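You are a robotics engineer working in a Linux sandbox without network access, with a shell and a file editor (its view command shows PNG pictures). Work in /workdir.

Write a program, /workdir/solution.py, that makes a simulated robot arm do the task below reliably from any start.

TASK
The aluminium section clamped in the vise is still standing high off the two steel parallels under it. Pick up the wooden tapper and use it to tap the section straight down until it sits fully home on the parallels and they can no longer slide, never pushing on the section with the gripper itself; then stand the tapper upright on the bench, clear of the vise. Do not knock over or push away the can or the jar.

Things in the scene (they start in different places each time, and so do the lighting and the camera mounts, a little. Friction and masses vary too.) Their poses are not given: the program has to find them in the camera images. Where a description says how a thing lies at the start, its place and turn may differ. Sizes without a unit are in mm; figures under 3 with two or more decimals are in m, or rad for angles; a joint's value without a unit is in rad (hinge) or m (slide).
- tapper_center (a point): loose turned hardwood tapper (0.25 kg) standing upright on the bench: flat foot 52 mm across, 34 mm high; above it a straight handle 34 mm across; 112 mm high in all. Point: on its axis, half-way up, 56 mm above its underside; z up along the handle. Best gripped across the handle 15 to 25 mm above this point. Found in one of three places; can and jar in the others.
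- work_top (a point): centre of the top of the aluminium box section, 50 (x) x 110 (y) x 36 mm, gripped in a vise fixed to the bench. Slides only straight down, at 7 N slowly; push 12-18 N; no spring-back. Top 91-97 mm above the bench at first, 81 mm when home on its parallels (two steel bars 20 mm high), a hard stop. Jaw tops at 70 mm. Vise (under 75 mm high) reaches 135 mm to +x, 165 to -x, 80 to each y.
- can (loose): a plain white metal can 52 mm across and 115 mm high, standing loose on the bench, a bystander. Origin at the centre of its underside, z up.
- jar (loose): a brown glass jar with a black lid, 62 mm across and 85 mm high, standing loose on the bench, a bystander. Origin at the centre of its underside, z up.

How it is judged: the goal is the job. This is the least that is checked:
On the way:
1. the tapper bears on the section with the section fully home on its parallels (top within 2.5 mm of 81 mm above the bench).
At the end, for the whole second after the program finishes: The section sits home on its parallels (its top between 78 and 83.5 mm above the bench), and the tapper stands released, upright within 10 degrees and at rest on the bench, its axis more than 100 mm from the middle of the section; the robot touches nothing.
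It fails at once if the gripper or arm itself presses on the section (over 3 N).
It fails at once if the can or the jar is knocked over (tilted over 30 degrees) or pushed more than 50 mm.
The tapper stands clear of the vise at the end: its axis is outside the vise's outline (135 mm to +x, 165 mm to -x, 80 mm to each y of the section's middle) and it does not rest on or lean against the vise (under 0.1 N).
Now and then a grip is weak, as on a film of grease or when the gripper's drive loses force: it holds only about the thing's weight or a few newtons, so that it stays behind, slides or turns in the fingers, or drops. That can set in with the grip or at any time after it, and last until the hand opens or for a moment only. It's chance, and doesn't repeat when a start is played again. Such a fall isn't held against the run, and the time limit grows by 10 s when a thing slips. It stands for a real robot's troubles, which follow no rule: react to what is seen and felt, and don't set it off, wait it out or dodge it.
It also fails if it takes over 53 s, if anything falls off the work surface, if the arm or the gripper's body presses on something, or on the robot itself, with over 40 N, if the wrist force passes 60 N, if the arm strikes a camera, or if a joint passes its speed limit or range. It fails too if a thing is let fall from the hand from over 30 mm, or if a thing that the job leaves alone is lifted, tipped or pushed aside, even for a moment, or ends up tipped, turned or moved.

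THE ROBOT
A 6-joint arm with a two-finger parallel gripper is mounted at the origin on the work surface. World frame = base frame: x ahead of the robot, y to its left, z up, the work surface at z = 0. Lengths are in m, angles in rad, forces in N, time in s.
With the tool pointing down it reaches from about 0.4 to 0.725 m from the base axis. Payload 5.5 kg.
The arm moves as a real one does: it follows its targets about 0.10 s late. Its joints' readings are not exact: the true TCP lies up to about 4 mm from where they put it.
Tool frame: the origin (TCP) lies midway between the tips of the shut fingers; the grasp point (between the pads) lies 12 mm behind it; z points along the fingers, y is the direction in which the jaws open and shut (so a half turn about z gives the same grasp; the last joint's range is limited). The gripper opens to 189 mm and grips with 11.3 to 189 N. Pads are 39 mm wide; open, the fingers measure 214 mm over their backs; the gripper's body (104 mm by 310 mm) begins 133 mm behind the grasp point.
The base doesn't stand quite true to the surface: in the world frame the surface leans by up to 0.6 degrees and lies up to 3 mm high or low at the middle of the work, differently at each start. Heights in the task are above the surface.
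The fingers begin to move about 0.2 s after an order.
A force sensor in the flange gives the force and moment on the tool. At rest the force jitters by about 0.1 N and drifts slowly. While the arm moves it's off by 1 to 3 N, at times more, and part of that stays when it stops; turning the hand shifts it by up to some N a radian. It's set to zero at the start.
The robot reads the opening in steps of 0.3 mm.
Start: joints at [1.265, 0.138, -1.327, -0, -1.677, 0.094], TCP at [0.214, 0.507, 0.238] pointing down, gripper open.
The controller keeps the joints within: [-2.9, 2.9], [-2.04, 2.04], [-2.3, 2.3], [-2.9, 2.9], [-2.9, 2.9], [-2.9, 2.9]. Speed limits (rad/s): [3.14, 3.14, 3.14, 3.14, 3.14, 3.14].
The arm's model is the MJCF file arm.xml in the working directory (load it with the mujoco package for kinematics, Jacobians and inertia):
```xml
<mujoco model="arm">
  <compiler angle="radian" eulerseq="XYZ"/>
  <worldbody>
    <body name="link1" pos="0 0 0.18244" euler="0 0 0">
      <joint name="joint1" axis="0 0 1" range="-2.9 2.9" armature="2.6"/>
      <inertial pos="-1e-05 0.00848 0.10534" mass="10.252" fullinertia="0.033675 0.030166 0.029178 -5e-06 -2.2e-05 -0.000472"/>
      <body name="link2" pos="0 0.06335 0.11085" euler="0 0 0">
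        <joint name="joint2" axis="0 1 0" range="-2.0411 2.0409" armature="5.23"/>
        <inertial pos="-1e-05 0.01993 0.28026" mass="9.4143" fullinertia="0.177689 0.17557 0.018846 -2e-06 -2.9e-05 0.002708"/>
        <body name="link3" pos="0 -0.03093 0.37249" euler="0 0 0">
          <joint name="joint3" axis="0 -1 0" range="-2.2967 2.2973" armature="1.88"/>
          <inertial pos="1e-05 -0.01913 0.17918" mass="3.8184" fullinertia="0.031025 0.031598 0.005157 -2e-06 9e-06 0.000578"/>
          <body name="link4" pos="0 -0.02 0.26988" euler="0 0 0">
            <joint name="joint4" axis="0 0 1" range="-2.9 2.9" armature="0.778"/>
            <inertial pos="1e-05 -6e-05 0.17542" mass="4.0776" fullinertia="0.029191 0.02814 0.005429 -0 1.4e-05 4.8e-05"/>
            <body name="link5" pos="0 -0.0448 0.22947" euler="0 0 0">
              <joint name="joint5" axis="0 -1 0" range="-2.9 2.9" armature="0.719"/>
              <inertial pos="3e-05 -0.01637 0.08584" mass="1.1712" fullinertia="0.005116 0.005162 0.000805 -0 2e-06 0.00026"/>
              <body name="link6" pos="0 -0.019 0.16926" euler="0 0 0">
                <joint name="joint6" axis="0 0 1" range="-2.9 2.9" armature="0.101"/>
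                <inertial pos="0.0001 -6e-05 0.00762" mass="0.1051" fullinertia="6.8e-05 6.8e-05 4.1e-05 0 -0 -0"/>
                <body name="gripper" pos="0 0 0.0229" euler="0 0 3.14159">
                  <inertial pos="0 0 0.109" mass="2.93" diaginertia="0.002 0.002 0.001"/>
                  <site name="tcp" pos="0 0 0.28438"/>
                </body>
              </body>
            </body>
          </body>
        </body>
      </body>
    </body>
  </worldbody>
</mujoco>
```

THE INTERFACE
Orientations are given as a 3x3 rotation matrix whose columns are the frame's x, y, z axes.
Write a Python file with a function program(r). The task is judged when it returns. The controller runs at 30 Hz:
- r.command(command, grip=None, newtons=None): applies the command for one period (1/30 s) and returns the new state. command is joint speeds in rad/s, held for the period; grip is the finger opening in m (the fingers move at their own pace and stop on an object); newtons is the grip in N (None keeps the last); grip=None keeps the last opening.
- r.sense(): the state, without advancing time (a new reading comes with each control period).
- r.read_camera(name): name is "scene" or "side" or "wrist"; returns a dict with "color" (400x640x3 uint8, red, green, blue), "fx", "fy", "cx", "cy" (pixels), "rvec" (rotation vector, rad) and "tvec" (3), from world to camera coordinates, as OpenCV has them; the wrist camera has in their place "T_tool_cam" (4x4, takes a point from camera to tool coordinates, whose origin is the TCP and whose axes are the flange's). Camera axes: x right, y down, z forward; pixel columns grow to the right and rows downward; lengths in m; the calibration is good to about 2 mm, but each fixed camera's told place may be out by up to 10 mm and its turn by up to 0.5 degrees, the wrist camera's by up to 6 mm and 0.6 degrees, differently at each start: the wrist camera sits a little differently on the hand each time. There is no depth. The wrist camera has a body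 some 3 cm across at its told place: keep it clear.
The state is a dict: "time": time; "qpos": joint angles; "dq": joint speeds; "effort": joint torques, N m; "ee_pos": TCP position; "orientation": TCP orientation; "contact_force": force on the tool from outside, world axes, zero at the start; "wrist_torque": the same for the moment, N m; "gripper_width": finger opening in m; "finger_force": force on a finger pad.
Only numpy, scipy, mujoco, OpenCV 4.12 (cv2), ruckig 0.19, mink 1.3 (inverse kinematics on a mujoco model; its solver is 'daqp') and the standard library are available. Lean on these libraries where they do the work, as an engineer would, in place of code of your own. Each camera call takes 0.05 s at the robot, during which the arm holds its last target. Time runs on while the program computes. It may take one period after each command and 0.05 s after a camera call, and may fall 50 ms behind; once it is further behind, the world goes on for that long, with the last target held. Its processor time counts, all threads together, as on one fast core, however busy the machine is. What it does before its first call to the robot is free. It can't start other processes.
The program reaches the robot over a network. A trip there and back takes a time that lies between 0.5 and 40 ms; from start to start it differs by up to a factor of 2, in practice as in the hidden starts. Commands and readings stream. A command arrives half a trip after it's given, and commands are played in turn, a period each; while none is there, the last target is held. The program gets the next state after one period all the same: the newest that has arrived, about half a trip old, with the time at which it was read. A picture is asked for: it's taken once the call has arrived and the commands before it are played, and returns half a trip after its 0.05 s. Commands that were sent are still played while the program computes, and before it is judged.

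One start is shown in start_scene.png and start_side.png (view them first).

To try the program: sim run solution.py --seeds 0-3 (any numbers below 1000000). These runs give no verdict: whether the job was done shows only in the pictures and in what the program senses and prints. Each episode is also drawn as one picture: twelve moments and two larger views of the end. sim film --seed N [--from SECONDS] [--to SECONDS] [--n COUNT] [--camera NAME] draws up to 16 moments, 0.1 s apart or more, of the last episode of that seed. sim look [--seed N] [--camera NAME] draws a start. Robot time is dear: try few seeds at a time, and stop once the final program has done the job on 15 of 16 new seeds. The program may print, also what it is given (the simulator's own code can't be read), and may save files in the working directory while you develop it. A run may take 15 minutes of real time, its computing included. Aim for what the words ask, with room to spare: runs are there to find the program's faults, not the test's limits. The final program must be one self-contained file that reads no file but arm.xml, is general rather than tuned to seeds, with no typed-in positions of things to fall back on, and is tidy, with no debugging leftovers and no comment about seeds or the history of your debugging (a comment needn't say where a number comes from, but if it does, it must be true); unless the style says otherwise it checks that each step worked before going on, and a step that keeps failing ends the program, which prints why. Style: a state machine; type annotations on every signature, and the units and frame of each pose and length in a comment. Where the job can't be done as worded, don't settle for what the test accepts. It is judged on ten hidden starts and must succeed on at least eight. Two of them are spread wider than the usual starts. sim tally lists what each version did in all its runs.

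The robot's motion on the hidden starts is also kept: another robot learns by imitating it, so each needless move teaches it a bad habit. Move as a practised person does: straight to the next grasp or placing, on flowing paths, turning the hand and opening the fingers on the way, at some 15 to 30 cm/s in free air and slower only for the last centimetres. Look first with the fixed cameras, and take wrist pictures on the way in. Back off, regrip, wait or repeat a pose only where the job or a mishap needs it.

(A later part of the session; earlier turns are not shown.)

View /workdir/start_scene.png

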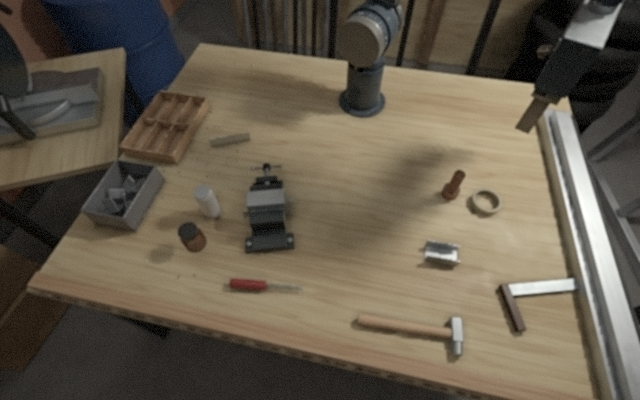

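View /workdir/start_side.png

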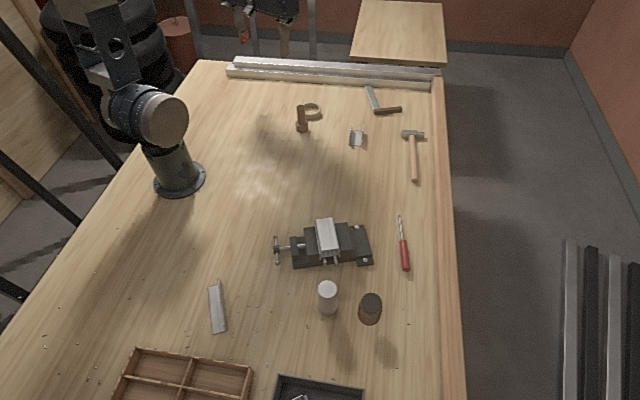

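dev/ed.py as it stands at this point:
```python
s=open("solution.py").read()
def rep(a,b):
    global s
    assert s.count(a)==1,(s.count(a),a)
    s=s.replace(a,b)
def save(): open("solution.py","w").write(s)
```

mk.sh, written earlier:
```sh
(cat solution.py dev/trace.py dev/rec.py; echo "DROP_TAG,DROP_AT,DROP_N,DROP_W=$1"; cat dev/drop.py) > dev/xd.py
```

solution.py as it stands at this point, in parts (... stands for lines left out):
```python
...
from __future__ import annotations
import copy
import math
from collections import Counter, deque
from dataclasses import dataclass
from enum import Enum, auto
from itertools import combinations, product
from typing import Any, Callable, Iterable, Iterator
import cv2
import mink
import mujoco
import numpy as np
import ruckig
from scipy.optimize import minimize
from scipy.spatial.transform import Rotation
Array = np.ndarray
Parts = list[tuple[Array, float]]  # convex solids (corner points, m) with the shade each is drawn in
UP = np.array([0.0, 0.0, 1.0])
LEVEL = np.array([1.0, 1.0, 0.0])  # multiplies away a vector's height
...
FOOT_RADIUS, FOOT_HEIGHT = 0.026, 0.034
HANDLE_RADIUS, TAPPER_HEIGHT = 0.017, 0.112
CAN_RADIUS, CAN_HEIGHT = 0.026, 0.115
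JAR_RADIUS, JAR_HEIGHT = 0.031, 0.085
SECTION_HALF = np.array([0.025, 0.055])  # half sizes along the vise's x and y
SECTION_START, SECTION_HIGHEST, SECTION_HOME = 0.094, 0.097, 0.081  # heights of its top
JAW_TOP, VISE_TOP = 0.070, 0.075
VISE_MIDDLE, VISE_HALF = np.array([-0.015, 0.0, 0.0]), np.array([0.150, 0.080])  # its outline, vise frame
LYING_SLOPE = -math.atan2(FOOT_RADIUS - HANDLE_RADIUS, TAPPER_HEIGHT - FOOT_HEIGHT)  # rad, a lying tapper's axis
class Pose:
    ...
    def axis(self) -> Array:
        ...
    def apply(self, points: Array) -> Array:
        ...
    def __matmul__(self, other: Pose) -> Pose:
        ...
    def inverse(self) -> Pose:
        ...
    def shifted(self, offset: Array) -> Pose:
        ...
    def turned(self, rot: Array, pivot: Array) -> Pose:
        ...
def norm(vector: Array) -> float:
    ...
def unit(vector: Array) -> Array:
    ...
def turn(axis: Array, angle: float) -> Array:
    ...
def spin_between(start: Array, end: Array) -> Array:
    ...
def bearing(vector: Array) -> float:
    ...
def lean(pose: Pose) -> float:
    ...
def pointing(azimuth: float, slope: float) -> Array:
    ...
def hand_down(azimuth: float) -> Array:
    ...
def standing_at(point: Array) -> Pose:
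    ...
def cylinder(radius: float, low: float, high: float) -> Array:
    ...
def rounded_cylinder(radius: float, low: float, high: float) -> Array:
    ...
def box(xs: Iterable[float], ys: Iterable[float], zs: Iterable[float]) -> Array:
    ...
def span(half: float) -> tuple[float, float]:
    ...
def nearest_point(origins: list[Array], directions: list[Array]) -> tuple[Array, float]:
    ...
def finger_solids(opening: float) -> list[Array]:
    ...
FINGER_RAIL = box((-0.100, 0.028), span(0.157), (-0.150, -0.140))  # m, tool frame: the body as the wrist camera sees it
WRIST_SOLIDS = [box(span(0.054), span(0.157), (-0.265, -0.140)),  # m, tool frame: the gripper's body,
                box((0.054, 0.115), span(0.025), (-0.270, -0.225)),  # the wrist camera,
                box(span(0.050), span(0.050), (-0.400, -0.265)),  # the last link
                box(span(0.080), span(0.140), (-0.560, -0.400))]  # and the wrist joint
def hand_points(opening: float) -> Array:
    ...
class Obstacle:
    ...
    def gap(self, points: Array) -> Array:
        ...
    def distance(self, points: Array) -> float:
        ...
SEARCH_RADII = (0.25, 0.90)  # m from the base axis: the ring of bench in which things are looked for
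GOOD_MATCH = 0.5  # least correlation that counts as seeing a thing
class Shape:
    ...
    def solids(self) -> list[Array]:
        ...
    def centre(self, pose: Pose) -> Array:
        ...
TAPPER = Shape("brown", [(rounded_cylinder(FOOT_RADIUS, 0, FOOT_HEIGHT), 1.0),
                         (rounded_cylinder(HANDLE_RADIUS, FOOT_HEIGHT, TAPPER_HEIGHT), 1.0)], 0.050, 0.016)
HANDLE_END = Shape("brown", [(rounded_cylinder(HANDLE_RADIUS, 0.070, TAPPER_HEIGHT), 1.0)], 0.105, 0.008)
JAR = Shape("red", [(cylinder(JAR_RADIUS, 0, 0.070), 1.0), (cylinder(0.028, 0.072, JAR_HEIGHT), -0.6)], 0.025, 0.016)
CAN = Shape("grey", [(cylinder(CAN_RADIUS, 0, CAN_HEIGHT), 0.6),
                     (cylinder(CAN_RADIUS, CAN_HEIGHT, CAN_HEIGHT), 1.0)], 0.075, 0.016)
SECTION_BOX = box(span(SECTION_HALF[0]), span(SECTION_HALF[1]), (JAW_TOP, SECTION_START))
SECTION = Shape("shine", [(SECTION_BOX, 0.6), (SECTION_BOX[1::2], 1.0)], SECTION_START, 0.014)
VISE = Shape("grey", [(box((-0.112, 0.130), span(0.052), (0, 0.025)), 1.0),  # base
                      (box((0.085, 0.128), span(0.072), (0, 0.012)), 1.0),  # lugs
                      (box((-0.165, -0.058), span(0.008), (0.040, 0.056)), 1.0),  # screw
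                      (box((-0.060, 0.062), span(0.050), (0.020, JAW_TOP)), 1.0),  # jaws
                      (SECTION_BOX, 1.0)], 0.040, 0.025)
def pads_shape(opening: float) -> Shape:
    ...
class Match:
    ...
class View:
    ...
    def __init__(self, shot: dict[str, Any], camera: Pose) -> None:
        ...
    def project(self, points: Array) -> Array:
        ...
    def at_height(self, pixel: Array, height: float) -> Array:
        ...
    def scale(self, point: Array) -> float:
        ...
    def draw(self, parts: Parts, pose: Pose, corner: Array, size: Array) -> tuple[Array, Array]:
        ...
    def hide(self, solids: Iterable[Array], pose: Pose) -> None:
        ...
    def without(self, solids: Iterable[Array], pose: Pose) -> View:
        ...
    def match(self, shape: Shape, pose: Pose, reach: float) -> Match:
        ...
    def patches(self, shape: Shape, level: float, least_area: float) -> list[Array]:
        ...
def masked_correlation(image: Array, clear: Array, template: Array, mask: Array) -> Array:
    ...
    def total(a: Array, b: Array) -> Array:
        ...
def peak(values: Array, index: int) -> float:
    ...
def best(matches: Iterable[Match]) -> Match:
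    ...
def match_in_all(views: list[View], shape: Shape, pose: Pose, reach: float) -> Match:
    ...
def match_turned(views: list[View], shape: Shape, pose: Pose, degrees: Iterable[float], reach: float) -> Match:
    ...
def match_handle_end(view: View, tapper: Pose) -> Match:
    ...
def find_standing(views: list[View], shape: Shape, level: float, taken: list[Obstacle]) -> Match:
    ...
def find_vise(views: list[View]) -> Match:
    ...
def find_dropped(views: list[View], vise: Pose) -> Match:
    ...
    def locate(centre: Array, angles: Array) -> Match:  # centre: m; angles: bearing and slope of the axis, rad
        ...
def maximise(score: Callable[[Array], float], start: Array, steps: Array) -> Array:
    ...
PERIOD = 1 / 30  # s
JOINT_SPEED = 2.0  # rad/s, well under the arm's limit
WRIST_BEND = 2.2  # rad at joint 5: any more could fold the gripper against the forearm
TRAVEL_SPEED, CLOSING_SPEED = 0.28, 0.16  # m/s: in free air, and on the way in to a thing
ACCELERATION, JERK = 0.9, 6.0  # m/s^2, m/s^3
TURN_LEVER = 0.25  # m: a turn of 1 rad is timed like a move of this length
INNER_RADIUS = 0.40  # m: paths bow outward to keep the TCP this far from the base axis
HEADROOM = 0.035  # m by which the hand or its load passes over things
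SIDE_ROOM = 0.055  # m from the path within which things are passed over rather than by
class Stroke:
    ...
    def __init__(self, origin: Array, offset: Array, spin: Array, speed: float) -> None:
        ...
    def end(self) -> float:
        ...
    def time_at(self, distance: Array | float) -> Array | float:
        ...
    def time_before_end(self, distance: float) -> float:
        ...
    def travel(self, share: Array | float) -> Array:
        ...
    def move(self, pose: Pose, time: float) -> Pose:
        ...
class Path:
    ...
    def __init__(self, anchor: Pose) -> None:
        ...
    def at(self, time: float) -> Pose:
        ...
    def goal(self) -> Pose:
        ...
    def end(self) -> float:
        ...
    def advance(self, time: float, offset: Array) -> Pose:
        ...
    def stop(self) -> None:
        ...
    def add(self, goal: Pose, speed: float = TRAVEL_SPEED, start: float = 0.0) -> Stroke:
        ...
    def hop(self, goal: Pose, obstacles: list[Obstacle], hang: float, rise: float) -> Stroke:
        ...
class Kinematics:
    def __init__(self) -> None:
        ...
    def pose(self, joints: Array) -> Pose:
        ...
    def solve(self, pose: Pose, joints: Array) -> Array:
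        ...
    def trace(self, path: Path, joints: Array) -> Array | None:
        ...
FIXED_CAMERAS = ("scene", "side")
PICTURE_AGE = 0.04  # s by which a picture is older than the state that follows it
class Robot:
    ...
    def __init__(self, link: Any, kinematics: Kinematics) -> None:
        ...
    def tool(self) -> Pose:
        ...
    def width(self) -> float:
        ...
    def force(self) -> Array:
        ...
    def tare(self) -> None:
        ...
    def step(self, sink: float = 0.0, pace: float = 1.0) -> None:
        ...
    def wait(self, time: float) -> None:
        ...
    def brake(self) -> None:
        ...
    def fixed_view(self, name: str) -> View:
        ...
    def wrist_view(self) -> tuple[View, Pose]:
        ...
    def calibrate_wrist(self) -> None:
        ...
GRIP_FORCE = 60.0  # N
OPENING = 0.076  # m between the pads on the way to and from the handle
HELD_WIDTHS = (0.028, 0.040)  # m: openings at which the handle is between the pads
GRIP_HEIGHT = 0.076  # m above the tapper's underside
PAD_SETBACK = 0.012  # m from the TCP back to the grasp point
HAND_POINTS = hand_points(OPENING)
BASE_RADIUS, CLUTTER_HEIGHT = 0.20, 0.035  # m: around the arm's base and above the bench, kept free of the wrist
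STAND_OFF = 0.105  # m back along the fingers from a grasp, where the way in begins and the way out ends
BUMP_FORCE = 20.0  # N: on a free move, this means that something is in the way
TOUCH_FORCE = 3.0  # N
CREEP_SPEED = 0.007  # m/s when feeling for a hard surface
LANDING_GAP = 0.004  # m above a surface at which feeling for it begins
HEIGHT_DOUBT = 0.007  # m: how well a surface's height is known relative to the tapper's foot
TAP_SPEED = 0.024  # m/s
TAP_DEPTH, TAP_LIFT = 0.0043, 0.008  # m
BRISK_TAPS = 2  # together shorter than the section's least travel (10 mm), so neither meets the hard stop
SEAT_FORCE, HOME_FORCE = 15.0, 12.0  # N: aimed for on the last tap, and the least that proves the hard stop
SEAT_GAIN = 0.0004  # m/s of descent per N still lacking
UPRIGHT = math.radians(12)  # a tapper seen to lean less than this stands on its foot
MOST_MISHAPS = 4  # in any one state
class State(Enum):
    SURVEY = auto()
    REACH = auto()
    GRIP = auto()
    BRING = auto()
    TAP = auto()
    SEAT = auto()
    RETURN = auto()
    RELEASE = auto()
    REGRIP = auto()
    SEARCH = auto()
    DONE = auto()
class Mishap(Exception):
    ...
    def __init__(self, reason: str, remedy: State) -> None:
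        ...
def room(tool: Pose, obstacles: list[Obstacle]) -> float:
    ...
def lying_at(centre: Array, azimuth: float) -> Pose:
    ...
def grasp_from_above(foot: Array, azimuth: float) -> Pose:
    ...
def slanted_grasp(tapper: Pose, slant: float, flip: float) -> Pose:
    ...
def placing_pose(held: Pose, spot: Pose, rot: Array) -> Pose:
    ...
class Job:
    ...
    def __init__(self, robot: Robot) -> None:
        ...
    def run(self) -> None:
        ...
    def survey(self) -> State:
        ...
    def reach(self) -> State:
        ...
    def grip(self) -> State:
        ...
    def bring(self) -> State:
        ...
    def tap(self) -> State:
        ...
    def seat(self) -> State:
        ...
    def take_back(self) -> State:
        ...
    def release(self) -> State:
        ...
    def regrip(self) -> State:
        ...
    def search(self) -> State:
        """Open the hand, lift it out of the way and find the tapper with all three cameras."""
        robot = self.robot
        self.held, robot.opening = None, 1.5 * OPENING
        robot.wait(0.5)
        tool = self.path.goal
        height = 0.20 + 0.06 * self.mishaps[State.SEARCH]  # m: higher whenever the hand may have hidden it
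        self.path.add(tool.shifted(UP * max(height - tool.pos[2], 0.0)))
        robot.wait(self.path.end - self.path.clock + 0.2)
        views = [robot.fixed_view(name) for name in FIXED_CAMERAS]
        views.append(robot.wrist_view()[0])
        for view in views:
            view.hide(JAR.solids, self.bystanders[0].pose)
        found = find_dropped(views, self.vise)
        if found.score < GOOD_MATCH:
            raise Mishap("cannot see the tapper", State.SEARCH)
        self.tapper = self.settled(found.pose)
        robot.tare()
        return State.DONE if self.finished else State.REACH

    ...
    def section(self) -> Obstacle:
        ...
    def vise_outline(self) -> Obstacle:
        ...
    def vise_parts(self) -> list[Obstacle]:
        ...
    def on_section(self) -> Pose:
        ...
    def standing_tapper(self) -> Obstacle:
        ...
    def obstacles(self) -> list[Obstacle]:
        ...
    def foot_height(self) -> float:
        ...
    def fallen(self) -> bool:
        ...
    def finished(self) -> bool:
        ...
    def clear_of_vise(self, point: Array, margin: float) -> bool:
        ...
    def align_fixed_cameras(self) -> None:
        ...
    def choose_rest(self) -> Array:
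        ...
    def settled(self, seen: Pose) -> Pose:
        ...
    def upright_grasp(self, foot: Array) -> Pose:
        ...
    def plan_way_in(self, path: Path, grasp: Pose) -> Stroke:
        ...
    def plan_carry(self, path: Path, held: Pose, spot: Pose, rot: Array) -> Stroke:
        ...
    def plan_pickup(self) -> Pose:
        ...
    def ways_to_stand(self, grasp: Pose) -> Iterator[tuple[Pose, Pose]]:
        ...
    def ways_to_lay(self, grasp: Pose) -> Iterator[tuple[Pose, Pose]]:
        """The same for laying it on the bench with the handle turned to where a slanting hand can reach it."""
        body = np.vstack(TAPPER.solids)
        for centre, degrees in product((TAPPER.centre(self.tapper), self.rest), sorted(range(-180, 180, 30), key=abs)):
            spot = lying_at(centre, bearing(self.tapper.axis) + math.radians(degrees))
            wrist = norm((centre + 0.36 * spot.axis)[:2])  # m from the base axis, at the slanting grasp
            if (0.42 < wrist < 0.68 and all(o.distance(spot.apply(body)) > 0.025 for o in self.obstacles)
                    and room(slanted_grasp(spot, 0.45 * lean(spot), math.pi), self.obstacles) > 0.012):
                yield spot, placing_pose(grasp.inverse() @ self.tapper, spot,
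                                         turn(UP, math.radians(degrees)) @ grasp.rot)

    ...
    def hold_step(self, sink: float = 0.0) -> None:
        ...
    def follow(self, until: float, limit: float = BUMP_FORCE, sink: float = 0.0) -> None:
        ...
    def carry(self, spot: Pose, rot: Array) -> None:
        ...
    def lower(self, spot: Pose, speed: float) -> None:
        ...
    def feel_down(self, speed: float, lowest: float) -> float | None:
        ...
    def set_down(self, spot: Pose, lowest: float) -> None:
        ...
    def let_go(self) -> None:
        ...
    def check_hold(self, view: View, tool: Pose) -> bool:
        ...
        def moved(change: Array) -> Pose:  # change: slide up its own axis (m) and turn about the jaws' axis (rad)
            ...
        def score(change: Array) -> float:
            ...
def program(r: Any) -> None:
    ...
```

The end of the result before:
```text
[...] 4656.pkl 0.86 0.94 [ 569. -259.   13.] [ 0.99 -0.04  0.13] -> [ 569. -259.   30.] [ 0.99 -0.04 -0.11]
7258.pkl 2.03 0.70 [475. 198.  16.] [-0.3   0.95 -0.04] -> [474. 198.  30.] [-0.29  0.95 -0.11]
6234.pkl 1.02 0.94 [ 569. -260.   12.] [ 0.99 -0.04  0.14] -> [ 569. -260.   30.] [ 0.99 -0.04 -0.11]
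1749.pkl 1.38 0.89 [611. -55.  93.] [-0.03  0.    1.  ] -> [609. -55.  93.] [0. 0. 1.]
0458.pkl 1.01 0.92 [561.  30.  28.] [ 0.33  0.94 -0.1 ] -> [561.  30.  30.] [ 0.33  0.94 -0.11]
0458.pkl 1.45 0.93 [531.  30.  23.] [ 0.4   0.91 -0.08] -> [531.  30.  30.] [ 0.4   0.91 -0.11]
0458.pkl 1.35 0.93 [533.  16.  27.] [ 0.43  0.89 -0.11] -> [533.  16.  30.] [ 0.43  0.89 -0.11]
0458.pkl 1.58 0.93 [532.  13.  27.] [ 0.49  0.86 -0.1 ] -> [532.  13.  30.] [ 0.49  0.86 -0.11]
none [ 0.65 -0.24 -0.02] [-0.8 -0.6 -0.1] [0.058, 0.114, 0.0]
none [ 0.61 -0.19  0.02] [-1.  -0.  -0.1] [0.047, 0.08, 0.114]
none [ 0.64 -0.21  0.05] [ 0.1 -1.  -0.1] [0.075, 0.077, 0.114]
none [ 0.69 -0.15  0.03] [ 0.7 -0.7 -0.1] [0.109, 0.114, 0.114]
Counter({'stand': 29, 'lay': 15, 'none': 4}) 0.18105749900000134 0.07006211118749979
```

```bash
cd /workdir; cat > dev/e5.py <<'E'
from ed import *
rep('''        for centre, degrees in product((TAPPER.centre(self.tapper), self.rest), sorted(range(-180, 180, 30), key=abs)):''',
'''        centres = [TAPPER.centre(self.tapper), self.rest]  # m
        centres += [centre + 0.06 * turn(UP, k * math.pi / 3)[:, 0] for centre in centres for k in range(6)]
        for centre, degrees in product(centres, sorted(range(-180, 180, 30), key=abs)):''')
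rep('''        views = [robot.fixed_view(name) for name in FIXED_CAMERAS]
        views.append(robot.wrist_view()[0])
        for view in views:
            view.hide(JAR.solids, self.bystanders[0].pose)
        found = find_dropped(views, self.vise)
        if found.score < GOOD_MATCH:
            raise Mishap("cannot see the tapper", State.SEARCH)
        self.tapper = self.settled(found.pose)
''','''        wrist = robot.wrist_view()[0]
        found = wrist.match(TAPPER, self.tapper, 0.010)
        if self.fallen or found.score < 1.7 * GOOD_MATCH:  # it has not simply stayed behind
            views = [*(robot.fixed_view(name) for name in FIXED_CAMERAS), wrist]
            found = find_dropped([view.without(JAR.solids, self.bystanders[0].pose) for view in views], self.vise)
        if found.score < GOOD_MATCH:
            raise Mishap("cannot see the tapper", State.SEARCH)
        self.tapper = self.settled(found.pose)
''')
rep("and find the tapper with all three cameras.","and find the tapper again.")
save()
E
python3 dev/e5.py; sed -i 's/\[-5:\]/[-1:]/' dev/t6.py; python3 dev/t6.py | tail -5
sh dev/mk.sh '"seat",10,150,.0365'; sim run dev/xd.py --seeds 34 | grep -v "^        "
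sh dev/mk.sh '"bring",25,3,.0345'; sim run dev/xd.py --seeds 35 | grep -v "^        "
sh dev/mk.sh '"take_b",20,8,.05'; sim run dev/xd.py --seeds 33| grep -v "^        "
```

```text
0458.pkl 1.47 0.93 [531.  30.  23.] [ 0.4   0.91 -0.08] -> [531.  30.  30.] [ 0.4   0.91 -0.11]
0458.pkl 1.41 0.93 [533.  16.  27.] [ 0.43  0.89 -0.11] -> [533.  16.  30.] [ 0.43  0.89 -0.11]
0458.pkl 1.55 0.93 [532.  13.  27.] [ 0.49  0.86 -0.1 ] -> [532.  13.  30.] [ 0.49  0.86 -0.11]
none [ 0.65 -0.24 -0.02] [-0.8 -0.6 -0.1] [0.058, 0.114, 0.0]
Counter({'stand': 29, 'lay': 18, 'none': 1}) 0.20741839000000084 0.07025048397916683
seed 34: ran (23.67 s, 0.96 s of it while the program computed)
  peaks (forces smoothed over 0.04 s; joint_speed as a share of its limit): {'wrist_N': 14.11, 'joint_speed': 0.22}
  printed:
      survey 0.0-0.2  tapper [ 477. -234.    0.] ax [0. 0. 1.]
      reach 0.2-4.5  tapper [ 476. -237.    0.] ax [0. 0. 1.]
      grip 4.5-5.1 held [-3.4  1.4 64.8] foot -0.0 F [1.2 0.9 0.6] 
      bring 5.1-7.0 held [-3.4  1.4 64.8] foot 109.2 F [ 0.6  1.4 -2.2] 
      tap 7.0-8.2 held [-3.4  1.4 64.8] foot 91.0 F [-1.7  0.8  1.2] 
      tap 8.2-8.7 held [-3.4  1.4 64.8] foot 89.7 F [-0.8  0.7 -0.1] 
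      seat 8.7-11.9 held [-3.4  1.4 64.8] foot 70.4 F [0.2 0.4 2.5] 
    11.9 s, SEAT: the fingers are sliding down the handle
      regrip 12.1-13.4  tapper [522.  -1.  84.] ax [0. 0. 1.]
      grip 13.4-13.9 held [ 1.  2. 64.] foot 84.4 F [ 0.3  0.7 -0.6] 
      seat 13.9-16.8 held [ 1.  2. 64.] foot 73.3 F [-3.3 -0.2 16.2] 
      take_back 16.8-21.1 held [ 1.   2.  53.7] foot 2.2 F [-0.2 -0.3  8.2] 
      release 21.1-22.4  tapper [ 476. -237.   -0.] ax [0. 0. 1.]
    The section is home and the tapper stands on the bench.
    data/run_1799222506952553086.pkl
seed 34 drawn, picture: /workdir/pics/film_31_34.png
1 run
seed 35: ran (21.32 s, 0.68 s of it while the program computed)
  peaks (forces smoothed over 0.04 s; joint_speed as a share of its limit): {'wrist_N': 13.4, 'joint_speed': 0.24}
  printed:
      survey 0.0-0.2  tapper [ 575. -368.    0.] ax [0. 0. 1.]
      reach 0.2-5.1  tapper [ 580. -360.    0.] ax [0. 0. 1.]
      grip 5.1-5.7 held [ 1.1 -0.1 65. ] foot -0.0 F [-2.4  2.1  2.8] 
      bring 5.7-9.4 held [ 1.1 -0.1 92.5] foot 96.7 F [-1.1  0.1  6.2] 
    9.4 s, BRING: the tapper slipped in the fingers
      regrip 9.6-10.6  tapper [467.  71.  96.] ax [0. 0. 1.]
      grip 10.6-11.1 held [ 1.1 -0.8 64.4] foot 96.0 F [-0.1  0.6  5. ] 
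      seat 11.1-14.3 held [ 1.1 -0.8 64.4] foot 85.7 F [-1.9 -0.4 16.3] 
      take_back 14.3-18.8 held [ 1.1 -0.8 64.4] foot 1.8 F [ 1.2 -0.1  5.5] 
      release 18.8-20.0  tapper [ 577. -358.   -0.] ax [0. 0. 1.]
    The section is home and the tapper stands on the bench.
    data/run_1799222532340810627.pkl
seed 35 drawn, picture: /workdir/pics/film_32_35.png
1 run
seed 33: ran (23.98 s, 1.17 s of it while the program computed)
  peaks (forces smoothed over 0.04 s; joint_speed as a share of its limit): {'wrist_N': 15.05, 'joint_speed': 0.53}
  printed:
      survey 0.0-0.2  tapper [495. 259.   0.] ax [0. 0. 1.]
      reach 0.2-3.0  tapper [500. 264.   0.] ax [0. 0. 1.]
      grip 3.0-3.5 held [-2.4  1.7 64.6] foot -0.0 F [ 1.  -1.1 -1.5] 
      bring 3.5-5.8 held [-2.4  1.7 64.6] foot 109.4 F [ 1.2 -1.4 -2.6] 
      tap 5.8-6.8 held [-2.4  1.7 64.6] foot 95.3 F [ 0.7 -1.3 -1.3] 
      tap 6.8-8.2 held [-2.4  1.7 64.6] foot 92.7 F [ 1.  -1.3 -1.9] 
      seat 8.2-10.2 held [-2.4  1.7 64.6] foot 81.6 F [ 0.2  1.4 16.4] 
      take_back 10.2-11.4  
    11.4 s, RETURN: the tapper has left the fingers
      search 11.6-12.5  tapper [562.  33.  30.] ax [ 0.33  0.94 -0.11]
      reach 12.5-15.6  tapper [563.  38.  30.] ax [ 0.33  0.94 -0.11]
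      grip 15.6-16.1 held [-69.8   1.2  31.7] foot 29.9 F [-0.5  3.3 -0.5] 
      take_back 16.1-21.4 held [-69.8   1.2  31.7] foot -2.3 F [-1.8 -0.7  5.3] 
      release 21.4-22.7  tapper [498. 261.  -0.] ax [0. 0. 1.]
    The section is home and the tapper stands on the bench.
    data/run_1799222562390859695.pkl
seed 33 drawn, picture: /workdir/pics/film_33_33.png
1 run
```

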